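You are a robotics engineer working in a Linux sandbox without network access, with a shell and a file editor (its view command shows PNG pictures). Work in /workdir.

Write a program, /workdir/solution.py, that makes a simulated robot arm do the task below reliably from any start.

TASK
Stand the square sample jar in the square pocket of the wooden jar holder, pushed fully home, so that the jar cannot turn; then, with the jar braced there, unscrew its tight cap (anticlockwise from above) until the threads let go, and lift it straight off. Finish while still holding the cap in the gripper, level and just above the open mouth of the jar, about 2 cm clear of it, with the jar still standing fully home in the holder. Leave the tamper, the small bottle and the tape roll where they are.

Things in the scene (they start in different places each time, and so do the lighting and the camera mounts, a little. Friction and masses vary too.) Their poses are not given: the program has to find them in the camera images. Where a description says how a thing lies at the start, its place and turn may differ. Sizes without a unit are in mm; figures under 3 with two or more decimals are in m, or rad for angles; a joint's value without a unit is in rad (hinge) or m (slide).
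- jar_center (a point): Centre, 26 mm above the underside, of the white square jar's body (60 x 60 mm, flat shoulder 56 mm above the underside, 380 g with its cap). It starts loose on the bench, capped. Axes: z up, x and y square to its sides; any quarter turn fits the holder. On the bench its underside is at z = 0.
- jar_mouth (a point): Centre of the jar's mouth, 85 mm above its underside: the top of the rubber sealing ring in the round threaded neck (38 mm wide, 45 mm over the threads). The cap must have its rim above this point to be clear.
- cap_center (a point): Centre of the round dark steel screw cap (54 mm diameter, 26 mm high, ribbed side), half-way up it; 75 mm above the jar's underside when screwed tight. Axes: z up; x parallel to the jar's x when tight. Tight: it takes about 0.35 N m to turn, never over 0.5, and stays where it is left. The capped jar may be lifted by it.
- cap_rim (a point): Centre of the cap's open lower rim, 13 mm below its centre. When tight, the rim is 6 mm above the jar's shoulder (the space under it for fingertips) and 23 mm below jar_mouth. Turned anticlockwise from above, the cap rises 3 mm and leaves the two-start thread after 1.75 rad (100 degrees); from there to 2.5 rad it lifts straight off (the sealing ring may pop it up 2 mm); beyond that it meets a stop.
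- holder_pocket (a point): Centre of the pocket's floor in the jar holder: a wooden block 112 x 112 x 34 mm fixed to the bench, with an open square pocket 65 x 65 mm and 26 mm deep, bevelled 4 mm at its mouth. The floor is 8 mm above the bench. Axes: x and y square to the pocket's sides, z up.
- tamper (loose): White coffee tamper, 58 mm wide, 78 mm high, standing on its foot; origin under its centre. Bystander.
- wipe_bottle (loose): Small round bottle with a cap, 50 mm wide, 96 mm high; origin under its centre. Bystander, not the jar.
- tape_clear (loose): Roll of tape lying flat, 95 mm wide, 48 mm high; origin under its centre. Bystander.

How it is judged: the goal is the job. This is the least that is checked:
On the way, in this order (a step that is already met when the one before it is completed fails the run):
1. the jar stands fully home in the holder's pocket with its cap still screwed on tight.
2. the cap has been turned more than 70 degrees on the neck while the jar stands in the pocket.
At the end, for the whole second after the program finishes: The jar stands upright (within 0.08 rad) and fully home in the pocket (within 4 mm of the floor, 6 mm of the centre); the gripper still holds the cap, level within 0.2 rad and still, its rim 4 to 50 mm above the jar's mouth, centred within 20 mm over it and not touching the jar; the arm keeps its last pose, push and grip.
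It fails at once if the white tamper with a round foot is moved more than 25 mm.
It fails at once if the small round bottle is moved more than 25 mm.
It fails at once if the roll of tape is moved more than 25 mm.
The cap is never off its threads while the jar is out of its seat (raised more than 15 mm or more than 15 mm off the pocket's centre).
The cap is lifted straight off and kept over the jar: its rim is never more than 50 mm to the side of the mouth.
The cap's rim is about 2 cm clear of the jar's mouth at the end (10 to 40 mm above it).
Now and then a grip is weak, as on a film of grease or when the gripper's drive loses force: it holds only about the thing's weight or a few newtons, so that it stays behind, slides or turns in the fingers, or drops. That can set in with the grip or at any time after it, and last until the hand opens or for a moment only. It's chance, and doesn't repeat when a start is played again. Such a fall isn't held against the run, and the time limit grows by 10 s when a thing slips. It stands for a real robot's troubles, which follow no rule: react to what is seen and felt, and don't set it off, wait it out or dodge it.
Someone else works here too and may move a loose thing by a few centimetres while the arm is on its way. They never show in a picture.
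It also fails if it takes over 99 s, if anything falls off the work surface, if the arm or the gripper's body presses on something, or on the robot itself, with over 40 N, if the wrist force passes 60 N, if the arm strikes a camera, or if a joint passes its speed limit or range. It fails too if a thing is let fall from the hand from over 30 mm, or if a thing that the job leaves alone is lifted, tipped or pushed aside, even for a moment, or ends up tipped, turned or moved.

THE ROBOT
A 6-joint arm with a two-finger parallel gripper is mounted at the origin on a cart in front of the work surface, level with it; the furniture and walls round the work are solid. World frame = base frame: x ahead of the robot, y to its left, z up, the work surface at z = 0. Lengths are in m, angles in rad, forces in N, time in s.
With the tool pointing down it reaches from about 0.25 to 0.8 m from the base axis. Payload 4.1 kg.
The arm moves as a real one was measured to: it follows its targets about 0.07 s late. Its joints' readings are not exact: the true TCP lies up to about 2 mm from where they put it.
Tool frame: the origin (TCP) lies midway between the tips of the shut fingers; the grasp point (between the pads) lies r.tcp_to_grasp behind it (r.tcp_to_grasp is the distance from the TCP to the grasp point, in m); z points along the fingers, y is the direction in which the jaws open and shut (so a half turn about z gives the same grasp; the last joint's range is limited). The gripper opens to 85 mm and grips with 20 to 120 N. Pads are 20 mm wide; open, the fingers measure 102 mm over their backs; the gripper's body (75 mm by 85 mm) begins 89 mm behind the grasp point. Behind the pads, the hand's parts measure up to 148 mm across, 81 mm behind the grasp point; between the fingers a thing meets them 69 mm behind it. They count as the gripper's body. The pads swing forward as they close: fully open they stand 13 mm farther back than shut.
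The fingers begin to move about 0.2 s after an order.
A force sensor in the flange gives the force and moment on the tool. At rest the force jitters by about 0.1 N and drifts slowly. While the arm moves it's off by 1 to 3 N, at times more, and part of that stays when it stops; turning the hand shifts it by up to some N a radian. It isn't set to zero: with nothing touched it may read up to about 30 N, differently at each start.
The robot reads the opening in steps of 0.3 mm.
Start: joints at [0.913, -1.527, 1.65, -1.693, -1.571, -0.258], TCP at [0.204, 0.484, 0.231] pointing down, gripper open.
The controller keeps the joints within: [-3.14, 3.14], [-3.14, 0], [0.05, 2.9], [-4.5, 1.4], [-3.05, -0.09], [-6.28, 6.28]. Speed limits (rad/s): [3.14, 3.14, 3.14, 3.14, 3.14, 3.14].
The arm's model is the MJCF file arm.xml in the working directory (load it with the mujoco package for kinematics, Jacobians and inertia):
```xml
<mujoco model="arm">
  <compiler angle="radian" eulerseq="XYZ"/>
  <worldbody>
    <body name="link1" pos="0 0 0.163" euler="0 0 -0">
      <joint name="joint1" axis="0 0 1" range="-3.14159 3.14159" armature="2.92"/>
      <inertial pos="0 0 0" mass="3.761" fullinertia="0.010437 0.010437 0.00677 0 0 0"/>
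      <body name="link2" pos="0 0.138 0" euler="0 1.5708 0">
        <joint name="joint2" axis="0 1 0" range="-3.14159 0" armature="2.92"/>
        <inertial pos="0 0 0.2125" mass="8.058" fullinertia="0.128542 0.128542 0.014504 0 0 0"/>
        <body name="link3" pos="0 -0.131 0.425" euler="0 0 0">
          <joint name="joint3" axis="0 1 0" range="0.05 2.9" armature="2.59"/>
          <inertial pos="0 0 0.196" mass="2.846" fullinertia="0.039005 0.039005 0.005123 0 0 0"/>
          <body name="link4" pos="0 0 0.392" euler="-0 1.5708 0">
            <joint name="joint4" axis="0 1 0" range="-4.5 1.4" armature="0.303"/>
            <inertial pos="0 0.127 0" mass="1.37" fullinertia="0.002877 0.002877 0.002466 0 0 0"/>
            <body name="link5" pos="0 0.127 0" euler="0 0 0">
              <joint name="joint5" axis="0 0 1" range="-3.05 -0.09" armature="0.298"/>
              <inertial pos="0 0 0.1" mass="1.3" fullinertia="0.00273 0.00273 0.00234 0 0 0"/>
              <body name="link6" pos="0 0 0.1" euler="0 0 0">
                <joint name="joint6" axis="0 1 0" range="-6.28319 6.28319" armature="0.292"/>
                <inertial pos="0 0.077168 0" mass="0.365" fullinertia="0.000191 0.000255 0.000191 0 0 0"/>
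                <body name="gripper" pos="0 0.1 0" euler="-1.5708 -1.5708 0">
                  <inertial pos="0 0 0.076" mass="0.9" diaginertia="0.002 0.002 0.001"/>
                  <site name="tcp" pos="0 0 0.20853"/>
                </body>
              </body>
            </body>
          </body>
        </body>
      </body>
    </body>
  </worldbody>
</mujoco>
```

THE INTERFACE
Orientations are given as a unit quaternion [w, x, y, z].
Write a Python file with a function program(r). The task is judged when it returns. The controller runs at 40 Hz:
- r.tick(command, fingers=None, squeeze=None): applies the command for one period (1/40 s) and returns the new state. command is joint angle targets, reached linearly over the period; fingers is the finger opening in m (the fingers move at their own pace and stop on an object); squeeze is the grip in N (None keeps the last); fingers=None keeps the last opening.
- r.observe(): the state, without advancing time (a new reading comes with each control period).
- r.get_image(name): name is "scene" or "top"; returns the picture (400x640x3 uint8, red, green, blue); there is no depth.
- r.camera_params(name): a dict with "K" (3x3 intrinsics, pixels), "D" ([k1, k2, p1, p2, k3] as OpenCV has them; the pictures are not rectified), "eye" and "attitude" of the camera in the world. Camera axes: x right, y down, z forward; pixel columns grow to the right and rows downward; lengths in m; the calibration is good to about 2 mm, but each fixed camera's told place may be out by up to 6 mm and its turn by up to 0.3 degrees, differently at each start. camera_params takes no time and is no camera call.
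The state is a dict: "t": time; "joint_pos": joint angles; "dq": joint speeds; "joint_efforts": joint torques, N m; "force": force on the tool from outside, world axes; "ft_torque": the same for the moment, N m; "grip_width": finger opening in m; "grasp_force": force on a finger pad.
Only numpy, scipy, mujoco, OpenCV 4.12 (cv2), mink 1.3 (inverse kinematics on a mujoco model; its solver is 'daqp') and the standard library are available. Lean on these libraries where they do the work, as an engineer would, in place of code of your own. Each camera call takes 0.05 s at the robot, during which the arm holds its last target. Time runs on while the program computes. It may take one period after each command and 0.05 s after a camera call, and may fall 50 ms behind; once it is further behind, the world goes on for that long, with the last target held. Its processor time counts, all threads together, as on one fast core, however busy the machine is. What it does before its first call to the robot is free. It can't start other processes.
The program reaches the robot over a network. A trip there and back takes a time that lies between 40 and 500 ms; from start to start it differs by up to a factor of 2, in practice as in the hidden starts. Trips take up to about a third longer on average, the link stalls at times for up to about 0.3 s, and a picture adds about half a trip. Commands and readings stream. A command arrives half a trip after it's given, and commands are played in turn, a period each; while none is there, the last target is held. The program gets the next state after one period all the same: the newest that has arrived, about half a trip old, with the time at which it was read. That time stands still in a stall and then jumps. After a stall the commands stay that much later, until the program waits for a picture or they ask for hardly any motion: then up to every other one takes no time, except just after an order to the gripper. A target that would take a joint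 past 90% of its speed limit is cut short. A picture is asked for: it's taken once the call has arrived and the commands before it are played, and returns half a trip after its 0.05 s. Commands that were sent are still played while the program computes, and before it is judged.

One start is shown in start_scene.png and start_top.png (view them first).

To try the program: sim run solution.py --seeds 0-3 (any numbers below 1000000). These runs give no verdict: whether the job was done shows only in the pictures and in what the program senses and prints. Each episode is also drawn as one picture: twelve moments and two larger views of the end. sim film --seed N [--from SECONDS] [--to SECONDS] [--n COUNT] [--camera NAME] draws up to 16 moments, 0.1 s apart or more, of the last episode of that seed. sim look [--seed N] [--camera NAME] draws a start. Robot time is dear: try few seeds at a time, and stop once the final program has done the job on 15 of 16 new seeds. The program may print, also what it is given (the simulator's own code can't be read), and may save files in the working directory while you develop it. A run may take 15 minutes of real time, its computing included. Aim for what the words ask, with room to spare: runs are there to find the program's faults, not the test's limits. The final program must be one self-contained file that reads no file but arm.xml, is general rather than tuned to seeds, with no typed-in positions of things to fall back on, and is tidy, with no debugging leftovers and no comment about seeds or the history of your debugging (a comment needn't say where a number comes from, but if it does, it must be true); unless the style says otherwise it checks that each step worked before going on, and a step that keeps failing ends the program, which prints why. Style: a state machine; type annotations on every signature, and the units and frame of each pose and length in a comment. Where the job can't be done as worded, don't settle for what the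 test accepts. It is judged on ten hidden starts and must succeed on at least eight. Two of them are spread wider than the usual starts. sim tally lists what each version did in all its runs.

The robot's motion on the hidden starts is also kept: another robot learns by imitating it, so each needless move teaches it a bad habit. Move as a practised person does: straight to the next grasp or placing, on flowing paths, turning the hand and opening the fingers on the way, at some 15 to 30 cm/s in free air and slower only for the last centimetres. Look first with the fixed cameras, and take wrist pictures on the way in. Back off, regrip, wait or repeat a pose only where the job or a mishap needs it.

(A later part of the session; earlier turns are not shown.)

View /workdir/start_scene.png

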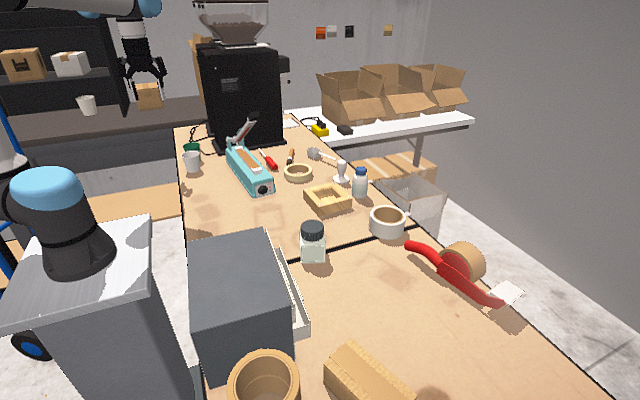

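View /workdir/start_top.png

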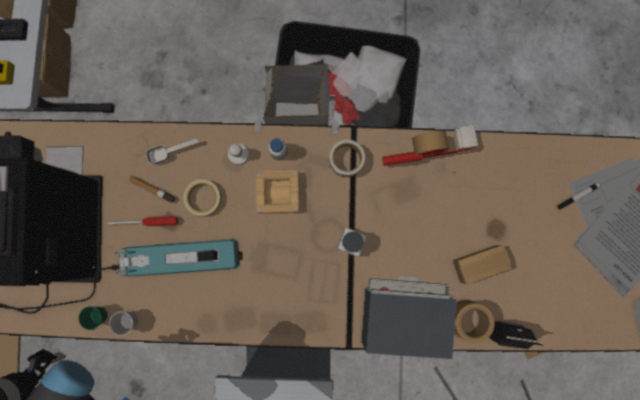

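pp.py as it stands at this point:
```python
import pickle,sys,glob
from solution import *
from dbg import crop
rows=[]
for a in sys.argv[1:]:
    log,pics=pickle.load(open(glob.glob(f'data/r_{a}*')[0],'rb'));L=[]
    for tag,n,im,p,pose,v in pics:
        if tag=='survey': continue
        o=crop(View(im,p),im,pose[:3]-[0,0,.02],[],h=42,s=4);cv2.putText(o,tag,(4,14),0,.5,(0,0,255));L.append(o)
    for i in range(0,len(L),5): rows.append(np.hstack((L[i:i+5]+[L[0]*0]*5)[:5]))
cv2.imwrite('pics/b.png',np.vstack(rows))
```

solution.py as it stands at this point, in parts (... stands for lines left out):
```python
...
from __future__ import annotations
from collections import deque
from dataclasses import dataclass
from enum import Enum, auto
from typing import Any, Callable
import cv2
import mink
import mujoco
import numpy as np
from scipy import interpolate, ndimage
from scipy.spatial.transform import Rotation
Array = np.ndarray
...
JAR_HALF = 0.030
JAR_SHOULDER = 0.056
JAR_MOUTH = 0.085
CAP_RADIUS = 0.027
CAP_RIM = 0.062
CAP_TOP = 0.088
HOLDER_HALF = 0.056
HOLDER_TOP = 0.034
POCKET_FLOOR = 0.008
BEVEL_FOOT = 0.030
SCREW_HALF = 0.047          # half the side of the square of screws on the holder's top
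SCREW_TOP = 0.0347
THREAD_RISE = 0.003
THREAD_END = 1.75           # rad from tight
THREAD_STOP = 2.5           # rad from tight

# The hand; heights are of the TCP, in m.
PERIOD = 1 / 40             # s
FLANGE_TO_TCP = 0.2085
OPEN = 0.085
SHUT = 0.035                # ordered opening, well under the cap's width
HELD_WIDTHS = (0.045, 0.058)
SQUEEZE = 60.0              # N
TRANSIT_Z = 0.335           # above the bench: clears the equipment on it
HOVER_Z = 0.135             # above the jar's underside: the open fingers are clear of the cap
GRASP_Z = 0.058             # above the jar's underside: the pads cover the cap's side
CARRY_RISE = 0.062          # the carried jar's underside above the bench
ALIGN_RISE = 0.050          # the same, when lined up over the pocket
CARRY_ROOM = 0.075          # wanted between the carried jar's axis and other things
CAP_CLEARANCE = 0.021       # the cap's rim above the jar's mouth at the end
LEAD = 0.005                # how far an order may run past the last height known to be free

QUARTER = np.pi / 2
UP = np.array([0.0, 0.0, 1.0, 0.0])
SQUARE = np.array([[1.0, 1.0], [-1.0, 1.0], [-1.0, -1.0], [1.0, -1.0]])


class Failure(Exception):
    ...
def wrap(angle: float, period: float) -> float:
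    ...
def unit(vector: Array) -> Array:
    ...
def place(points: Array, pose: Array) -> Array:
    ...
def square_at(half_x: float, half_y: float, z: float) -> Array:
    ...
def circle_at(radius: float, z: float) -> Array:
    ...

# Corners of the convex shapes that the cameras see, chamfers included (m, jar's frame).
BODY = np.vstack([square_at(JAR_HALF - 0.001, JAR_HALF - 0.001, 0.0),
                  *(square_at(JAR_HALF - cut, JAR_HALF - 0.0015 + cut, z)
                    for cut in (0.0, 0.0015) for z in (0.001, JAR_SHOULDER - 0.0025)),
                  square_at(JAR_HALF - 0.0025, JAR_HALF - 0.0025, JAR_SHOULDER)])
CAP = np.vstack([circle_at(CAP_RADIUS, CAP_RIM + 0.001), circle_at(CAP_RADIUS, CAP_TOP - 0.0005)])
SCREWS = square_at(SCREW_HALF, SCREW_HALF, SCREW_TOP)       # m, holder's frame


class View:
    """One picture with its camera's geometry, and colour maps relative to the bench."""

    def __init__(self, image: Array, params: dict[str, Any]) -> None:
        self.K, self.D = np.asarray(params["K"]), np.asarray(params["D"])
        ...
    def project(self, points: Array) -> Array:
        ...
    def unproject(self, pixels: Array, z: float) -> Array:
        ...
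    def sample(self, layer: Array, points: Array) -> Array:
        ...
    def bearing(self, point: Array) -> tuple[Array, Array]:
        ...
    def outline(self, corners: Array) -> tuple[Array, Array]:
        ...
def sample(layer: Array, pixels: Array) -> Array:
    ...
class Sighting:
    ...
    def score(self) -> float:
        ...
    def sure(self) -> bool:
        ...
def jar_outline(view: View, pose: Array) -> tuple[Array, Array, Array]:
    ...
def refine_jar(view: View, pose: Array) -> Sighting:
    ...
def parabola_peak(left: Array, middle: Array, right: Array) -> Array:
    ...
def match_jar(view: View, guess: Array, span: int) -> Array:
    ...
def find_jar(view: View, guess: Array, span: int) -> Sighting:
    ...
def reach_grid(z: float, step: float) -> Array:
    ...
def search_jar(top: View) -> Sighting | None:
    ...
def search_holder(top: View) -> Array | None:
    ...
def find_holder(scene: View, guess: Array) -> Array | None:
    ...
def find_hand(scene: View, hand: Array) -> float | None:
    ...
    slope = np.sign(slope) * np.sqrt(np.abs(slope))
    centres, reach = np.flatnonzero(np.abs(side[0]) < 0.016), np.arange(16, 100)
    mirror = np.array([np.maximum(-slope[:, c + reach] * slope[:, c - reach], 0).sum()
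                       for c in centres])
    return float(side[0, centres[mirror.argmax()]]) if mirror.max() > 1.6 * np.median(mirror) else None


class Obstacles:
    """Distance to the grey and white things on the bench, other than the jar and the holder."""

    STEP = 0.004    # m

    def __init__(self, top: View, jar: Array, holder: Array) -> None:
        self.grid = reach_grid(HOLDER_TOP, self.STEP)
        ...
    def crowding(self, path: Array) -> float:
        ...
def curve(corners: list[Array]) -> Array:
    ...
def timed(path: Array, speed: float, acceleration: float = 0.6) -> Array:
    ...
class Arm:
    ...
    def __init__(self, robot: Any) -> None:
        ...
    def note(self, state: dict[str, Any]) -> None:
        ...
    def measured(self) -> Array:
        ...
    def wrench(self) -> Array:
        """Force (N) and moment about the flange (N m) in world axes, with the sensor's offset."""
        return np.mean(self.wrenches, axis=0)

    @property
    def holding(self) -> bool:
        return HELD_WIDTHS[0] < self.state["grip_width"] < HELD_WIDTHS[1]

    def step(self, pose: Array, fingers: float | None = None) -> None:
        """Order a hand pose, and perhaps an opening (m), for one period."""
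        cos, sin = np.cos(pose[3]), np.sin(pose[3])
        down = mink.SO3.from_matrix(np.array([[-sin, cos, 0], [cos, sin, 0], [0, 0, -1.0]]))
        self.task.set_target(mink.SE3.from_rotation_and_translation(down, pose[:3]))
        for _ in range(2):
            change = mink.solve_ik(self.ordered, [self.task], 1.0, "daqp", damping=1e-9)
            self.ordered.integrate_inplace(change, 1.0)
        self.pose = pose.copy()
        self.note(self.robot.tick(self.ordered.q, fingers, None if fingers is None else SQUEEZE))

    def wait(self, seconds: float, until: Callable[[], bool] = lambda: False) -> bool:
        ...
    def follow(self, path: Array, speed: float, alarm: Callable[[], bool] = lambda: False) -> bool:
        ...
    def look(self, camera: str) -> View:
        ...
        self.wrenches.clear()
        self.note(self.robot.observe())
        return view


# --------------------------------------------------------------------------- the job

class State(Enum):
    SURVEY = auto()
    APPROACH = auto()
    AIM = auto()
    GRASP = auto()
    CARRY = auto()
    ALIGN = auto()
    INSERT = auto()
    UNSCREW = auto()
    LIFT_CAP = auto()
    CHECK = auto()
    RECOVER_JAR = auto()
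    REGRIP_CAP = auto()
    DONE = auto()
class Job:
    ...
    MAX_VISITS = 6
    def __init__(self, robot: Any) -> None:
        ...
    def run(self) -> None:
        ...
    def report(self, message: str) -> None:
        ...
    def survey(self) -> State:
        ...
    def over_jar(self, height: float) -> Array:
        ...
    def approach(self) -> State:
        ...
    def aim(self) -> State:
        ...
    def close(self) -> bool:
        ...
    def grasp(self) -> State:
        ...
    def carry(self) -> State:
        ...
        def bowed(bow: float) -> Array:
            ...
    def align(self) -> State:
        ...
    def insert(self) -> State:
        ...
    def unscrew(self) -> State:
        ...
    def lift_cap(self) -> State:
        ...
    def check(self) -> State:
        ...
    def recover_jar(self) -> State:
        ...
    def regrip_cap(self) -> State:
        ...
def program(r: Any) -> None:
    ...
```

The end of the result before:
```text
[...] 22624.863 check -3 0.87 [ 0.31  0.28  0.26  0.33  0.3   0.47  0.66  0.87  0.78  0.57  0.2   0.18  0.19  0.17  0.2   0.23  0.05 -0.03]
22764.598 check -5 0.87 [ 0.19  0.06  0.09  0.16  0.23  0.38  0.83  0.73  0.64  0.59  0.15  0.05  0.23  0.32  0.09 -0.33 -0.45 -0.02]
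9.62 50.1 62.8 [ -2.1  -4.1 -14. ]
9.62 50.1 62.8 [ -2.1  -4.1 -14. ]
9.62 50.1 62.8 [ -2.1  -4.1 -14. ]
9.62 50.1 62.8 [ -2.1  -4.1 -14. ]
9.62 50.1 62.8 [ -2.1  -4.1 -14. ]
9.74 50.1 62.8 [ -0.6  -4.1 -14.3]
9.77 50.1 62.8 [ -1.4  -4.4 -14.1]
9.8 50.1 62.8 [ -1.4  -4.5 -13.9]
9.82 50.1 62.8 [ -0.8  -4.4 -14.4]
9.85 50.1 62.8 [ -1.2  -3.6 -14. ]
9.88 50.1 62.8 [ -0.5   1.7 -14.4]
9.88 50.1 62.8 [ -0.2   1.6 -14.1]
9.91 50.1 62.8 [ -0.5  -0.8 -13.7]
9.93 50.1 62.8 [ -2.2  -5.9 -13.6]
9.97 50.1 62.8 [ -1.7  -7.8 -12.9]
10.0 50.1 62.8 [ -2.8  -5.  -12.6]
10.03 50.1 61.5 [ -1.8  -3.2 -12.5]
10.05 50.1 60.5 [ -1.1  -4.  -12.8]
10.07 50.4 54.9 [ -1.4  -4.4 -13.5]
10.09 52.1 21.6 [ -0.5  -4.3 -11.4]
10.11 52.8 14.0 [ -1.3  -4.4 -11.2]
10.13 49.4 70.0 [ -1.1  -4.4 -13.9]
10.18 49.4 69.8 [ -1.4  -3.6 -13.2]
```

```bash
cd /workdir; python - <<'E'
s=open('solution.py').read()
s=s.replace('''SCREWS = square_at(SCREW_HALF, SCREW_HALF, SCREW_TOP)       # m, holder's frame
''','''MOUTH = np.vstack([circle_at(0.02, JAR_MOUTH), circle_at(0.02, JAR_MOUTH - 0.005)])
SCREWS = square_at(SCREW_HALF, SCREW_HALF, SCREW_TOP)       # m, holder's frame
FINGERS = [np.vstack([square_at(0.005, 0.011, z) for z in (0.003, 0.07)]) + (x, 0, 0)
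           for x in (-0.031, 0.031)]                        # m, from the hand pose, holding the cap
''')
s=s.replace('''class Obstacles:''','''def find_cap_rise(scene: View, jar: Array, hand: Array) -> float | None:
    """Height (m) of the held cap above where it sits tight on a jar pose; None if unclear."""
    clear = np.ones_like(scene.light)
    fingers = [place(finger, np.r_[jar[:2], hand[2:]]) for finger in FINGERS]
    for shape in (place(MOUTH, jar), *fingers):
        cv2.fillConvexPoly(clear, cv2.convexHull(np.round(scene.project(shape)).astype(np.int32)), 0)
    nominal = hand[2] - GRASP_Z - jar[2]
    points, normals = scene.outline(place(CAP, jar + nominal * UP))
    shifts = np.arange(-0.024, 0.03, 0.001)
    across = np.r_[scene.bearing(jar)[1], 0]
    scores = []
    for side in np.linspace(-0.004, 0.004, 9):
        pixels = scene.project(points + side * across + shifts[:, None, None] * UP[:3])
        edge = sample(scene.light, pixels + 0.8 * normals) - sample(scene.light, pixels - 0.8 * normals)
        weight = sample(clear, pixels) * np.abs(normals[:, 1])
        scores.append((np.clip(edge / 0.2, -1, 1) * weight).sum(axis=1) / (weight.sum(axis=1) + 1))
    score = np.max(scores, axis=0)
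    return float(nominal + shifts[score.argmax()]) if score.max() > 0.65 else None


class Obstacles:''')
s=s.replace('''THREAD_END = 1.75           # rad from tight
THREAD_STOP = 2.5           # rad from tight
''','''THREAD_END = 1.75           # rad from tight
THREAD_STOP = 2.5           # rad from tight
POCKET_PLAY = 0.12          # rad that the jar turns before the pocket braces it
JAR_WEIGHT = 3.7            # N, capped
''')
s=s.replace("CAP_CLEARANCE = 0.021 ","CAP_CLEARANCE = 0.022 ").replace("LEAD = 0.005                # how far an order may run past the last height known to be free","LEAD = 0.0055               # how far an order may run past the last height felt to be free\nPUSH = 0.0012               # ordered depth past the pocket's floor: a push of about 10 N")
s=s.replace('''    def step(self, pose''','''    @property
    def firm(self) -> bool:
        return self.holding and self.state["grasp_force"] > SQUEEZE / 2

    def step(self, pose''')
a=s.index("class State(Enum)")
s=s[:a]+'''def beyond_band(force: Array, band: float) -> Array:
    """The part of a force (N) that exceeds a dead band (N)."""
    return unit(force) * max(0.0, float(np.linalg.norm(force)) - band)


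class State(Enum):
    SURVEY = auto()
    APPROACH = auto()
    AIM = auto()
    GRASP = auto()
    CARRY = auto()
    ALIGN = auto()
    INSERT = auto()
    UNSCREW = auto()
    LIFT_CAP = auto()
    CHECK = auto()
    DONE = auto()
    # Only after a mishap:
    REFIND_JAR = auto()
    REGRIP_CAP = auto()
    FREE_CAP = auto()


class Job:
    """The state machine: each state's method does its step and returns the next state."""

    MAX_VISITS = 5

    def __init__(self, robot: Any) -> None:
        self.arm = Arm(robot)
        self.scene: View                    # the newest scene picture
        self.obstacles: Obstacles
        self.jar: Array                     # jar pose as the scene camera sees it
        self.holder: Array                  # pose of the holder's underside, likewise
        self.bias = np.zeros(2)             # m, world xy: true place minus the scene camera's, at the jar
        self.jar_to_pocket: Array           # m, world xy: at the start, by the top camera
        self.first_seen: Array              # m, xy: the jar at the start, as the scene camera sees it
        self.pocket: Array | None = None    # m, world xy: the pocket, by the top camera and first grasp
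        self.above: Array                   # hand pose with the held jar lined up over the pocket
        self.home: Array                    # hand pose with the held jar home in the pocket
        self.nudge = np.zeros(2)            # m, world xy: correction of that pose, by touch
        self.hang = GRASP_Z                 # m from the held jar's underside up to the TCP
        self.unloaded = np.zeros(6)         # wrist wrench (N, N m; world) last read with only
        self.laden = 0.0                    # the hand's load on it, and its z (N) with the jar hanging
        self.cap_turned = False

    def run(self) -> None:
        visits = dict.fromkeys(State, 0)
        state = State.SURVEY
        while state is not State.DONE:
            visits[state] += 1
            if visits[state] > self.MAX_VISITS:
                raise Failure(f"the step {state.name} keeps failing")
            state = getattr(self, state.name.lower())()

    def report(self, message: str) -> None:
        print(f"{self.arm.state['t']:5.1f} s: {message}")

    def survey(self) -> State:
        """Find the jar and the holder in both fixed cameras."""
        top, self.scene = self.arm.look("top"), self.arm.look("scene")
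        jar, holder = search_jar(top), search_holder(top)
        if jar is None or holder is None:
            self.report("the top camera does not show both the jar and the holder")
            return State.SURVEY
        seen = find_jar(self.scene, jar.pose, 9)
        if not seen.sure:
            self.report("the scene camera does not show the jar")
            return State.SURVEY
        shift = np.r_[seen.pose[:2] - jar.pose[:2], 0, 0]       # m, from top to scene camera
        found = find_holder(self.scene, holder + shift)
        self.jar, self.first_seen = seen.pose, seen.pose[:2]
        self.holder = holder + shift if found is None else found
        self.jar_to_pocket = holder[:2] - jar.pose[:2]
        self.bias = -shift[:2] / 2
        self.obstacles = Obstacles(top, jar.pose, holder)
        return State.APPROACH

    def over_jar(self, height: float) -> Array:
        """Hand pose a height (m) above the jar's underside, its jaws along the scene camera's
        line of sight, by the least turn of the last joint."""
        spot = self.jar[:2] + self.bias
        along, _ = self.scene.bearing(spot)
        hand = self.arm.pose
        swung = hand[3] + np.arctan2(spot[1], spot[0]) - np.arctan2(hand[1], hand[0])
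        yaw = swung + wrap(np.arctan2(along[1], along[0]) - swung, np.pi)
        return np.r_[spot, self.jar[2] + height, yaw]

    def approach(self) -> State:
        """Arc over the bench to just above the jar."""
        start, goal = self.arm.pose, self.over_jar(HOVER_Z)
        length = float(np.linalg.norm(goal[:2] - start[:2]))
        shares = (min(0.15 / length, 0.3), 0.5, 1 - min(0.06 / length, 0.3))
        corners = [start + (goal - start) * share for share in shares]
        for corner in corners:
            corner[2] = TRANSIT_Z
        self.arm.follow(curve([start, *corners, goal]), 0.29)
        return State.AIM

    def aim(self) -> State:
        """See the jar and the fingers in one picture, then lower the fingers round the cap."""
        arm = self.arm
        self.scene = arm.look("scene")
        seen = find_jar(self.scene, self.jar, 36)
        if not seen.sure:
            self.report("the jar is not under the hand")
            return State.REFIND_JAR
        moved = float(np.linalg.norm(seen.pose[:2] - self.jar[:2]))
        if moved > 0.01:
            self.report(f"the jar has moved {moved * 1e3:.0f} mm")
        self.jar = seen.pose
        offset = find_hand(self.scene, arm.pose)
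        if offset is not None:
            _, across = self.scene.bearing(arm.pose)
            self.bias -= across * (offset + self.bias @ across)
        self.unloaded = arm.wrench
        path = curve([arm.pose, *(self.over_jar(z) for z in (HOVER_Z - 0.015, GRASP_Z + 0.03, GRASP_Z))])
        if not arm.follow(path, 0.15, lambda: arm.wrench[2] - self.unloaded[2] > 12):
            self.report("the fingers met something on the way down")
            return State.REFIND_JAR
        return State.GRASP

    def close_hand(self) -> None:
        """Shut the fingers, and take a picture while their reading is on its way."""
        self.arm.step(self.arm.pose, SHUT)
        self.arm.wait(0.6)
        self.scene = self.arm.look("scene")
        self.arm.wait(0.6, lambda: self.arm.firm)

    def open_hand(self) -> None:
        self.arm.step(self.arm.pose, OPEN)
        if not self.arm.wait(2.5, lambda: self.arm.state["grip_width"] > 0.062):
            raise Failure("the fingers do not open")

    def grasp(self) -> State:
        """Grip the cap. The jaws centre it, which ties the scene camera's picture to the hand."""
        arm = self.arm
        self.close_hand()
        if not arm.holding:
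            self.report("the fingers missed the cap")
            return State.REFIND_JAR
        if not arm.firm:
            self.report("the grip is weak")
            self.open_hand()
            return State.GRASP
        seen = find_jar(self.scene, self.jar, 6)
        if seen.sure:
            self.jar = seen.pose
            self.bias = arm.pose[:2] - seen.pose[:2]
        self.hang = arm.measured[2] + 0.0004 - self.jar[2]      # the pads' own push gives that much
        if self.jar[2] == POCKET_FLOOR:
            self.home = np.r_[arm.pose[:2], POCKET_FLOOR + self.hang, arm.pose[3]]
            self.laden = self.unloaded[2] - JAR_WEIGHT
            return State.UNSCREW
        if self.pocket is None:
            self.pocket = self.first_seen + self.bias + self.jar_to_pocket
        self.above = np.r_[self.pocket, ALIGN_RISE + self.hang,
                           arm.pose[3] + wrap(self.holder[3] - self.jar[3], QUARTER)]
        return State.CARRY

    def carry(self) -> State:
        """Take the jar to above the pocket, bowing the path round whatever stands in the way."""
        arm = self.arm
        start, travel = arm.pose, self.above - arm.pose
        length = float(np.linalg.norm(travel[:2]))
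        aside = np.array([travel[1], -travel[0]]) / length

        def bowed(bow: float) -> Array:
            corners = [start + travel * share for share in (0, min(0.12 / length, 0.4), 0.75)]
            for corner, part in zip(corners, (0, 1, 0.8)):
                corner[:3] = *(corner[:2] + aside * bow * part), CARRY_RISE + self.hang
            return curve([start, *corners, self.above])

        bow = min(np.linspace(-0.12, 0.12, 13),
                  key=lambda b: self.obstacles.crowding(bowed(b)) + 0.03 * abs(b))
        if not arm.follow(bowed(bow), 0.22, lambda: not arm.holding):
            self.report("the jar slipped out of the fingers")
            return State.REFIND_JAR
        return State.ALIGN

    def align(self) -> State:
        """See how the jar hangs over the pocket, and correct the hand's goal to match."""
        arm = self.arm
        self.scene = arm.look("scene")
        if not arm.holding:
            self.report("the jar slipped out of the fingers")
            return State.REFIND_JAR
        guess = self.holder + (arm.pose[2] - self.hang) * UP
        seen = find_jar(self.scene, guess, 10)
        self.home = arm.pose + np.r_[self.nudge, 0, 0]
        miss = guess[:2] - seen.pose[:2]                        # m, world xy
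        if seen.sure and np.linalg.norm(miss) < 0.045:
            along, across = self.scene.bearing(guess)
            self.home[3] += wrap(guess[3] - seen.pose[3], QUARTER)
            self.home[:2] += across * (miss @ across)
            if miss @ along < 0.006:
                # Along its line of sight the scene camera is no surer than the top camera was.
                self.home[:2] += along * (miss @ along) / 2
            else:
                # Seen from aslant, a jar that has slid down in the fingers seems nearer.
                sight = self.scene.eye - guess[:3] - JAR_HALF * UP[:3]
                slide = float(miss @ along * sight[2] / np.linalg.norm(sight[:2]))
                self.report(f"the jar has slid {slide * 1e3:.0f} mm down in the fingers")
                self.hang += slide
        return State.INSERT

    def insert(self) -> State:
        """Lower the jar into the pocket, giving way to its bevel, and push it home. Readings
        come late, so the orders never run more than LEAD past the last height felt to be free."""
        arm = self.arm
        free, goal = arm.wrench, self.home.copy()
        self.laden = free[2]
        speed = np.zeros(4)
        touch = ALIGN_RISE      # m, height of the jar's underside when it last hung free
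        blocked = 0.0           # s
        while blocked < 2.0 and touch > POCKET_FLOOR - 0.005:
            if not arm.holding:
                self.report("the jar slipped out of the fingers")
                return State.REFIND_JAR
            force = (arm.wrench - free)[:3]
            under = arm.measured[2] - self.hang
            if force[2] < 4.5:
                touch, blocked = under, 0.0
                lowest = max(min(under, HOLDER_TOP + 0.002) - LEAD, min(under, POCKET_FLOOR) - PUSH)
            elif force[2] > 8 and touch < 0.02:
                break
            else:
                blocked += PERIOD
                lowest = min(touch - PUSH, under - 0.0008)
            goal[:2] += 0.0005 * beyond_band(force[:2], 1.2) * PERIOD
            goal[2] = lowest + self.hang
            error = goal - arm.pose
            sink = 0.011 + 3 * max(arm.pose[2] - self.hang - HOLDER_TOP, 0)     # m/s
            limits = np.array([0.03, 0.03, min(sink, 0.045), 0.8])
            speed += 0.5 * (np.clip(error / (0.12, 0.12, 0.08, 0.12), -limits, limits) - speed)
            arm.step(arm.pose + speed * PERIOD)
        if touch >= 0.02:
            return self.back_off(arm.wrench - free)
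        self.home = np.r_[arm.pose[:2], touch + self.hang, arm.pose[3]]
        slide = self.home[2] - POCKET_FLOOR - GRASP_Z
        self.hang = self.home[2] - POCKET_FLOOR
        if not (arm.firm and blocked < 2.0 and -0.003 < slide < 0.008):
            self.report("the jar is in the pocket but the grip on its cap is poor")
            return State.REGRIP_CAP
        return State.UNSCREW

    def back_off(self, wrench: Array) -> State:
        """Lift the jar off the pocket's rim, where it met a wrench (N, N m; world), to try
        again a little way from the spot that touched."""
        self.report("the jar is stuck on the pocket's rim")
        lever = FLANGE_TO_TCP + self.hang       # m
        spot = np.array([-wrench[4] - lever * wrench[0], wrench[3] - lever * wrench[1]])
        self.nudge -= 0.004 * unit(spot)
        self.above[2] = ALIGN_RISE + self.hang
        self.arm.follow(curve([self.arm.pose, self.arm.pose + 0.01 * UP, self.above]), 0.08)
        return State.ALIGN

    def turn_cap(self, angle: float, rise: float) -> None:
        """One period of turning: by an angle (rad) and up by a rise (m), giving way sideways
        to the neck. The moment tells the side force better than the force reading does."""
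        moment = (self.arm.wrench - self.unloaded)[3:5]
        side = np.array([-moment[1], moment[0]]) / (FLANGE_TO_TCP + GRASP_Z - CAP_RIM)     # N
        self.arm.step(self.arm.pose + np.r_[0.0005 * beyond_band(side, 4.0) * PERIOD, rise, angle])

    def unscrew(self) -> State:
        """Turn the cap to midway between the thread's end and its stop, easing the push and
        following the thread up."""
        arm = self.arm
        self.cap_turned = True
        share = np.linspace(0, 1, round(2.4 / PERIOD))
        angles = (POCKET_PLAY + (THREAD_END + THREAD_STOP) / 2) * share ** 2 * (3 - 2 * share)
        rises = (THREAD_RISE * np.clip((angles - POCKET_PLAY) / THREAD_END, 0, 1)
                 + (self.home[2] - 0.0003 - arm.pose[2]) * np.minimum(6 * share, 1))
        weak = 0.0      # s
        for angle, rise in zip(np.diff(angles), np.diff(rises)):
            self.turn_cap(angle, rise)
            weak = 0.0 if arm.firm else weak + PERIOD
            if weak > 0.3:
                self.report("the grip went weak while turning")
                return State.REGRIP_CAP
        return State.LIFT_CAP

    def lift_cap(self) -> State:
        """Ease the cap up, and once the jar's weight is felt not to come with it, lift it clear."""
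        arm = self.arm
        clear = self.home[2] + JAR_MOUTH - CAP_RIM + CAP_CLEARANCE      # m, TCP height
        loads: deque[float] = deque(maxlen=6)       # N, upward, beyond that with the jar hanging
        height, top_speed, speed = self.home[2] + 0.013, 0.018, 0.0     # m, m/s, m/s
        waited = 0.0    # s
        while clear - arm.pose[2] > 0.0005:
            if not arm.holding:
                self.report("the cap slipped out of the fingers")
                return State.REGRIP_CAP
            if height < clear and arm.measured[2] > self.home[2] + 0.0055:
                loads.append(arm.wrench[2] - self.laden)
                waited += PERIOD
                if len(loads) > 3 and np.mean(loads) > 1.2:
                    height, top_speed = clear, 0.07
                elif waited > 1.0:
                    self.report("the jar comes up with the cap")
                    return State.REGRIP_CAP
            speed += 0.3 * (min((height - arm.pose[2]) / 0.14, top_speed) - speed)
            arm.step(arm.pose + speed * PERIOD * UP)
        return State.CHECK

    def check(self) -> State:
        """See that the jar has stayed behind and that the cap is held at the right height."""
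        arm = self.arm
        self.scene = arm.look("scene")
        if not (arm.firm or arm.wait(0.1, lambda: arm.firm)):
            self.report("the grip on the cap has failed")
            return State.REGRIP_CAP
        hanging = self.holder + (arm.pose[2] - self.hang) * UP
        seen = find_jar(self.scene, hanging, 4)
        if seen.sure and seen.body > 0.6 and np.linalg.norm((seen.pose - hanging)[:2]) < 0.015:
            self.report("the jar has come up with the cap")
            return State.INSERT
        rise = find_cap_rise(self.scene, self.holder + POCKET_FLOOR * UP, arm.pose)
        error = 0.0 if rise is None else rise + CAP_RIM - JAR_MOUTH - CAP_CLEARANCE     # m
        if not -0.007 < error < 0.010:
            self.report(f"the cap is {error * 1e3:.0f} mm off its height")
            arm.follow(curve([arm.pose, arm.pose - error * UP]), 0.05)
            return State.CHECK
        self.report("the cap is off and held over the jar's mouth")
        return State.DONE

    def refind_jar(self) -> State:
        """Open the hand, rise, and look for the jar on the bench, on the holder and in its pocket."""
        arm = self.arm
        arm.step(arm.pose, OPEN)
        if arm.holding:
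            arm.wait(0.4)
        for height in (HOVER_Z + 0.025, HOVER_Z + 0.11):
            raised = np.r_[arm.pose[:2], max(height, arm.pose[2] + 0.01), arm.pose[3]]
            arm.follow(curve([arm.pose, raised]), 0.2)
            self.scene = arm.look("scene")
            way = arm.pose[:2] - self.bias - self.jar[:2]
            shares = np.linspace(0, 1, 2 + int(np.linalg.norm(way) / 0.08))
            guesses = [(np.r_[self.jar[:2] + way * share, 0, 0], 24) for share in shares]
            guesses += [(self.holder + HOLDER_TOP * UP, 20), (self.holder + POCKET_FLOOR * UP, 4)]
            sightings = [find_jar(self.scene, guess, span) for guess, span in guesses]
            sightings = [seen for seen in sightings if seen.sure and self.can_stand(seen.pose)]
            if sightings:
                self.jar = max(sightings, key=lambda s: s.score + 0.2 * (s.pose[2] == POCKET_FLOOR)).pose
                goal = self.over_jar(HOVER_Z)
                arm.follow(curve([arm.pose, np.r_[goal[:2], max(goal[2], arm.pose[2]), goal[3]], goal]), 0.2)
                return State.AIM
        raise Failure("the jar is not to be seen standing upright")

    def can_stand(self, jar: Array) -> bool:
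        """Whether a jar pose, as the scene camera sees it, has something to stand on."""
        local = Rotation.from_euler("z", -self.holder[3]).apply((jar - self.holder)[:3])     # m
        reach = np.abs(local[:2]).max()
        if jar[2] == POCKET_FLOOR:
            return bool(reach < 0.008)
        return bool(reach < HOLDER_HALF if jar[2] == HOLDER_TOP else reach > HOLDER_HALF + 0.022)

    def regrip_cap(self) -> State:
        """With the jar in the pocket, set down what is held and take the cap afresh."""
        arm = self.arm
        rise = THREAD_RISE if self.cap_turned else 0.0      # m
        self.hang = GRASP_Z + 0.001 + rise
        while arm.holding and arm.pose[2] > self.home[2] + rise + 0.001:
            if arm.wrench[2] - self.laden > 9:
                break
            arm.step(arm.pose - min(0.02, (arm.pose[2] - arm.measured[2] + LEAD) / 0.1) * PERIOD * UP)
        self.open_hand()
        goal = np.r_[self.home[:2], POCKET_FLOOR + GRASP_Z + rise, arm.pose[3]]
        goal[:2] = arm.pose[:2]
        if arm.ordered.q[5] < -np.pi:       # wind the wrist back to leave room for a whole turn
            goal[3] -= np.pi
        arm.follow(curve([arm.pose, goal]), 0.2)
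        arm.wait(2.0, lambda: abs(arm.measured - goal).max() < 0.001)
        arm.wait(0.1)
        self.unloaded = arm.wrench
        self.laden = self.unloaded[2] - JAR_WEIGHT
        self.close_hand()
        if not arm.holding:
            raise Failure("the cap is no longer on the jar")
        self.hang = arm.measured[2] + 0.0004 - POCKET_FLOOR - rise
        self.home = np.r_[arm.pose[:2], POCKET_FLOOR + self.hang, arm.pose[3]]
        if not arm.firm:
            self.report("the grip is weak")
            return State.REGRIP_CAP
        return State.FREE_CAP if self.cap_turned else State.UNSCREW

    def free_cap(self) -> State:
        """The cap's angle is unknown: take the jar's weight on it, and turn until that drops off."""
        arm = self.arm

        def let_go() -> bool:
            return arm.wrench[2] - self.laden > JAR_WEIGHT / 2

        lifted = np.r_[arm.pose[:2], self.home[2] + THREAD_RISE + 0.002, arm.pose[3]]
        arm.follow(curve([arm.pose, lifted]), 0.02)
        arm.wait(2.0, lambda: arm.measured[2] > lifted[2] - 0.0006)
        arm.wait(0.1)
        if let_go():
            return State.LIFT_CAP
        rate, felt = 0.0, 0.0       # rad/s, s
        while felt < 0.1:
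            turned = arm.pose[3] - lifted[3]
            if turned > THREAD_STOP or not arm.holding:
                self.report("the threads have not let go")
                return State.REGRIP_CAP
            rate = min(rate + 2.0 * PERIOD, 0.6)
            self.turn_cap(rate * PERIOD, 0.0)
            felt = felt + PERIOD if let_go() else 0.0
        return State.LIFT_CAP


def program(r: Any) -> None:
    cv2.setNumThreads(1)
    try:
        Job(r).run()
    except Failure as failure:
        print(f"Stopped: {failure}.")
'''
open('solution.py','w').write(s)
E
cat solution.py wrap.py > dev.py; sim run dev.py --seeds 5-10 | grep -v drawn
```

```text
seed 5: ran (21.17 s, 0.36 s of it while the program computed)
  peaks (forces smoothed over 0.04 s; joint_speed as a share of its limit): {'wrist_N': 10.89, 'joint_speed': 0.45}
  printed:
     19.6 s: the cap is off and held over the jar's mouth
    data/r_22984.752.pkl survey@0.0 approach@1.1 aim@5.6 grasp@7.3 carry@8.6 align@10.9 insert@11.5 unscrew@15.2 lift_cap@17.6 check@18.9
seed 6: ran (19.65 s, 0.33 s of it while the program computed)
  peaks (forces smoothed over 0.04 s; joint_speed as a share of its limit): {'wrist_N': 10.35, 'joint_speed': 0.45}
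  printed:
     18.1 s: the cap is off and held over the jar's mouth
    data/r_22983.074.pkl survey@0.0 approach@0.9 aim@5.2 grasp@6.8 carry@8.0 align@9.6 insert@10.1 unscrew@13.8 lift_cap@16.1 check@17.4
seed 7: ran (20.22 s, 0.34 s of it while the program computed)
  peaks (forces smoothed over 0.04 s; joint_speed as a share of its limit): {'wrist_N': 10.22, 'joint_speed': 0.45}
  printed:
     18.7 s: the cap is off and held over the jar's mouth
    data/r_22985.240.pkl survey@0.0 approach@1.0 aim@5.2 grasp@6.8 carry@8.0 align@9.7 insert@10.3 unscrew@14.4 lift_cap@16.8 check@18.1
seed 8: ran (20.51 s, 0.35 s of it while the program computed)
  peaks (forces smoothed over 0.04 s; joint_speed as a share of its limit): {'wrist_N': 10.16, 'joint_speed': 0.45}
  printed:
     19.0 s: the cap is off and held over the jar's mouth
    data/r_22987.034.pkl survey@0.0 approach@0.9 aim@5.5 grasp@7.2 carry@8.4 align@10.6 insert@11.0 unscrew@14.6 lift_cap@16.9 check@18.4
seed 9: ran (22.2 s, 0.33 s of it while the program computed)
  peaks (forces smoothed over 0.04 s; joint_speed as a share of its limit): {'wrist_N': 10.71, 'joint_speed': 0.45}
  printed:
      8.8 s: the grip is weak
     20.7 s: the cap is off and held over the jar's mouth
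    data/r_23026.280.pkl survey@0.0 approach@1.0 aim@5.3 grasp@6.9 grasp@9.4 carry@10.6 align@12.2 insert@12.8 unscrew@16.3 lift_cap@18.7 check@20.0
seed 10: ran (18.49 s, 0.33 s of it while the program computed)
  peaks (forces smoothed over 0.04 s; joint_speed as a share of its limit): {'wrist_N': 10.62, 'joint_speed': 0.45}
  printed:
     17.0 s: the cap is off and held over the jar's mouth
    data/r_23014.254.pkl survey@0.0 approach@0.8 aim@4.9 grasp@6.3 carry@7.5 align@8.9 insert@9.4 unscrew@12.7 lift_cap@15.1 check@16.4
6 run
```

```bash
cd /workdir; python plot2.py aim 22984.752 22987.034 23026.280 22985.240; python pp.py 22984.752 22983.074 22985.240 22987.034 23014.254; ls pics | tail -8
```

View /workdir/pics/a.png

View /workdir/pics/b.png

```text
film_35_8.png
film_35_9.png
look_1.png
look_2.png
look_3.png
mS.png
mT.png
part_0_0.png
```

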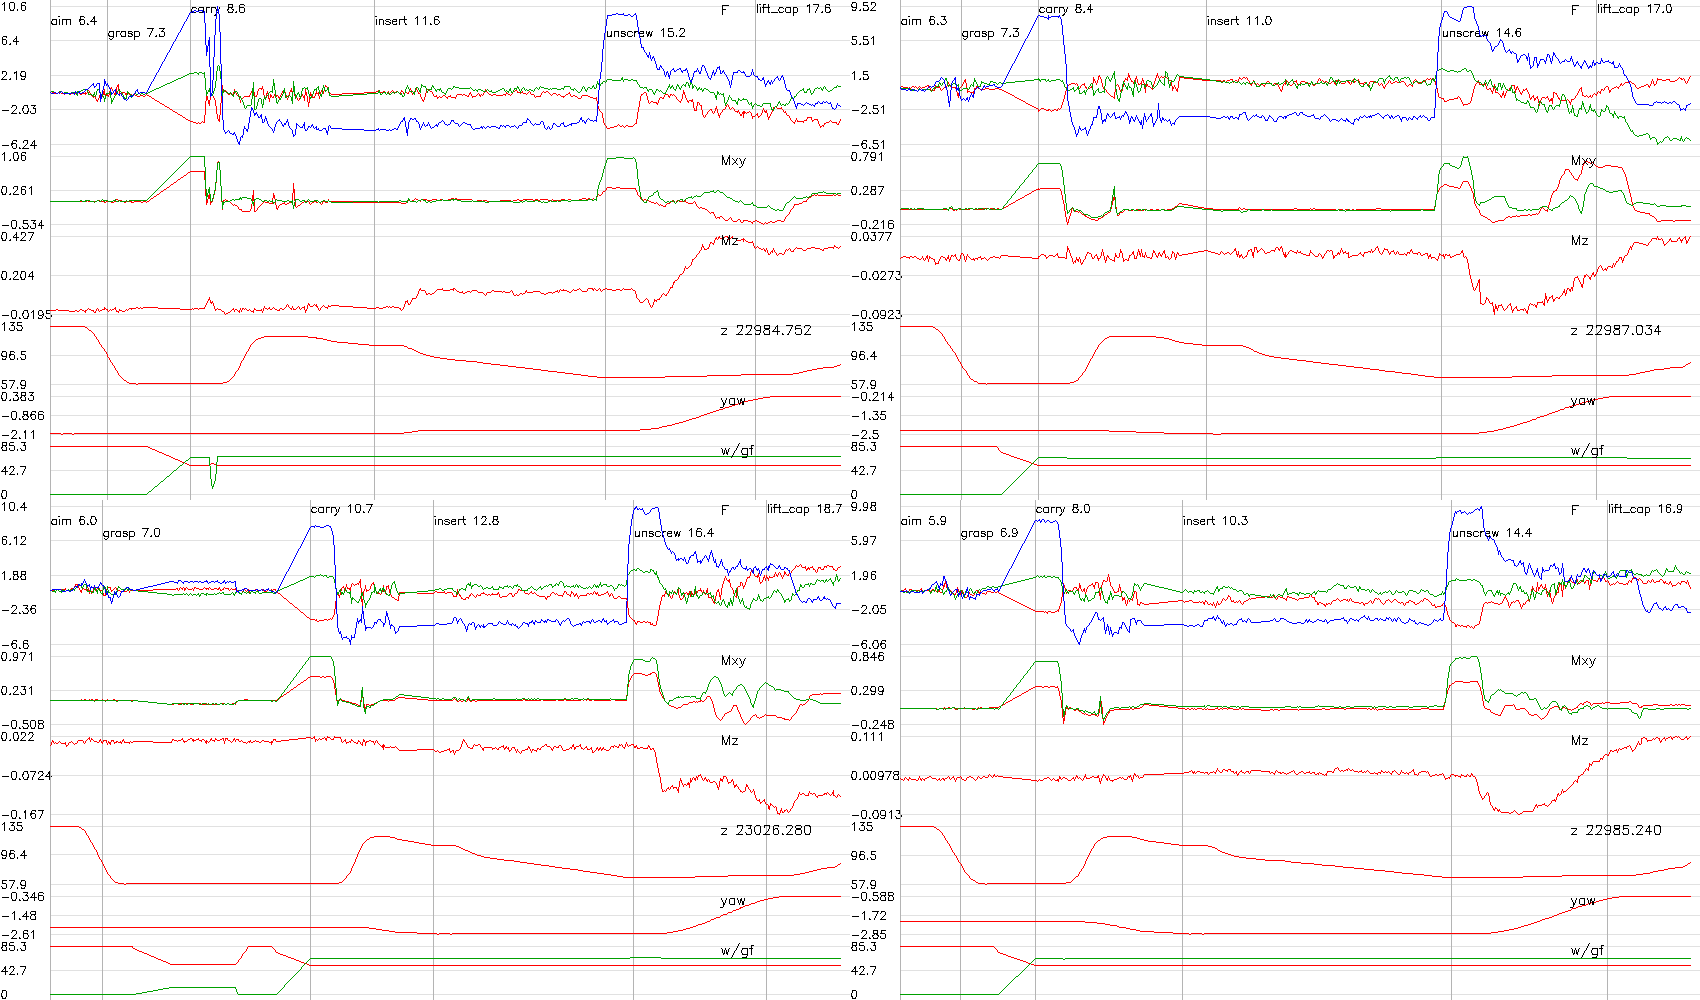

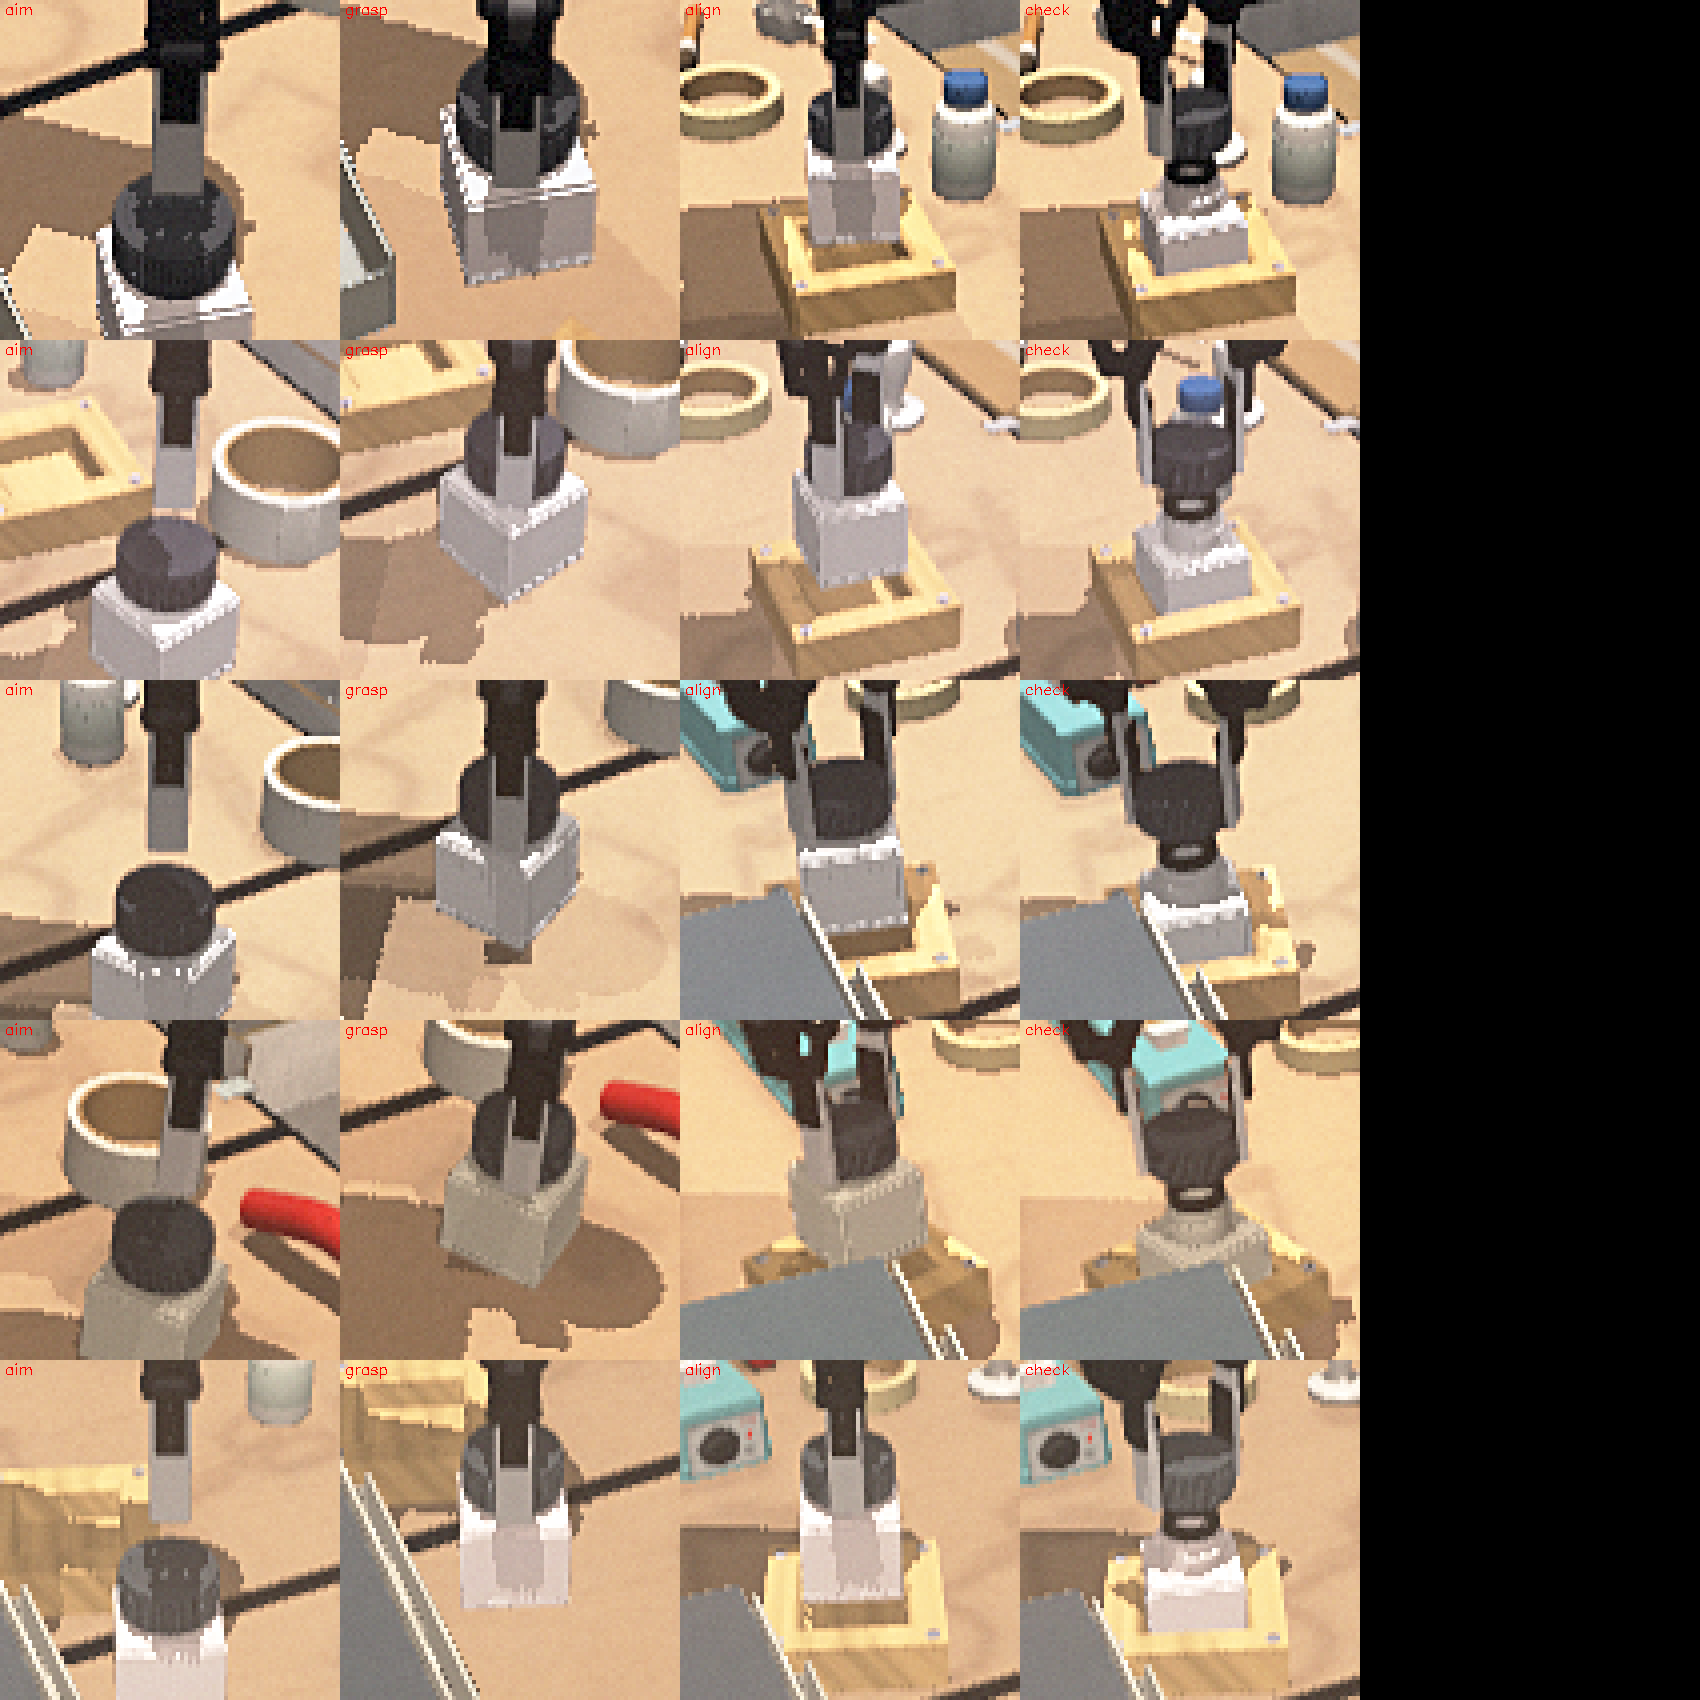

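```bash
cd /workdir; cat > t5.py <<'E'
import pickle,glob,sys
from solution import *
np.set_printoptions(precision=1,suppress=True,linewidth=220)
for f in sorted(glob.glob('data/r_*'))[int(sys.argv[1]) if len(sys.argv)>1 else 0:]:
    log,pics=pickle.load(open(f,'rb'))
    g=lambda tag:[l for l in log if l[0]==tag]
    fz=lambda L:np.mean([l[3]['force'][2] for l in L]) if L else np.nan
    if not g('lift_cap') or not g('insert'): continue
    I=g('insert');z0=min(l[2][2] for l in I+g('unscrew'))
    un=fz(g('aim')[:8]);la=fz(I[:8]);la2=fz([l for l in I if z0+.004<l[2][2]<z0+.012])
    Lc=g('lift_cap')+g('check')
    out=[]
    for tag,n,im,p,pose,v in pics:
        S=View(im,p)
        if tag=='align':
            gs=v['holder']+(pose[2]-v['hang'])*UP;s=find_jar(S,gs,10);a,b=S.bearing(gs);m=(gs-s.pose)[:2]*1e3
            out.append(f'align {s.cap:.2f} {s.body:.2f} al {m@a:.1f} ac {m@b:.1f} yaw {np.degrees(wrap(gs[3]-s.pose[3],QUARTER)):.1f}')
        if tag=='check':
            r=find_cap_rise(S,v['holder']+POCKET_FLOOR*UP,pose);out.append(f'rim {r and round((r-.023)*1e3)}')
        if tag=='grasp':
            s=find_jar(S,v['jar'],6);a,b=S.bearing(pose);o=find_hand(S,pose)
            out.append(f'drag {(s.pose-v["jar"])[:2]@a*1e3:.1f} off {((s.pose-pose)[:2]@b-(o or np.nan))*1e3:.1f}')
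    print(f[7:16],np.array([la-un,la2-la]),'lift',np.array([fz([l for l in Lc if z0+a*1e-3<l[2][2]<z0+b*1e-3])-la2 for a,b in((3,5),(5,7),(7,9),(9,12),(12,20),(20,50))]),*out)
E
python t5.py
```

```text
22620.436 [-4.7  0.2] lift [5.9 1.6 2.6 2.9 2.5 2.6] drag 1.9 off -0.2 align 0.56 0.83 al 1.4 ac -0.2 yaw -0.3 rim 20
22620.559 [-4.7  0.2] lift [7.  2.3 3.1 2.2 2.3 3. ] drag -2.3 off -0.5 align 0.62 0.95 al 1.3 ac 1.6 yaw 1.3 rim 22
22624.077 [-4.7  0.6] lift [5.9 1.8 2.5 2.2 1.8 2. ] drag -0.3 off 0.1 align 0.59 0.94 al 3.5 ac -0.8 yaw -1.3 rim 21
22624.863 [-4.1  0.1] lift [4.6 1.7 2.3 2.6 2.3 2.2] drag 1.4 off -0.2 align 0.59 0.92 al 6.1 ac -1.5 yaw 0.3 rim 18
22764.598 [-3.8  0. ] lift [ nan  nan 24.7  0.1  2.4  2.2] drag 1.8 off 0.1 align 0.43 0.82 al -2.3 ac -1.5 yaw 0.9 rim 16
22983.074 [-4.4  0.3] lift [6.  2.5 2.8 2.4 2.3 nan] drag 2.0 off -0.5 align 0.57 0.94 al 1.0 ac 0.9 yaw -0.0 rim 19
22984.752 [-4.5  0.6] lift [5.1 2.5 2.5 2.5 2.4 nan] drag 1.1 off 0.1 align 0.68 0.92 al 3.6 ac 0.0 yaw 11.3 rim 22
22985.240 [-3.9  0.7] lift [4.8 1.1 1.8 1.3 1.4 0.8] drag 0.0 off -0.1 align 0.28 0.78 al 0.6 ac 0.3 yaw 1.2 rim 19
22987.034 [-3.2  0. ] lift [5.4 1.5 1.4 1.6 1.3 nan] drag 0.0 off -0.5 align 0.46 0.74 al -1.9 ac -0.1 yaw 2.1 rim 18
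23014.254 [-4.7  1. ] lift [5.5 2.3 2.1 2.6 2.  nan] drag 5.1 off -0.3 align 0.52 0.96 al 1.2 ac -0.1 yaw 0.0 rim 21
23026.280 [-4.2  0.2] lift [6.  2.6 2.7 2.8 2.5 nan] drag 4.5 off -0.3 drag 4.4 off -0.1 align 0.49 0.85 al -0.7 ac 1.4 yaw 0.9 rim 20
```

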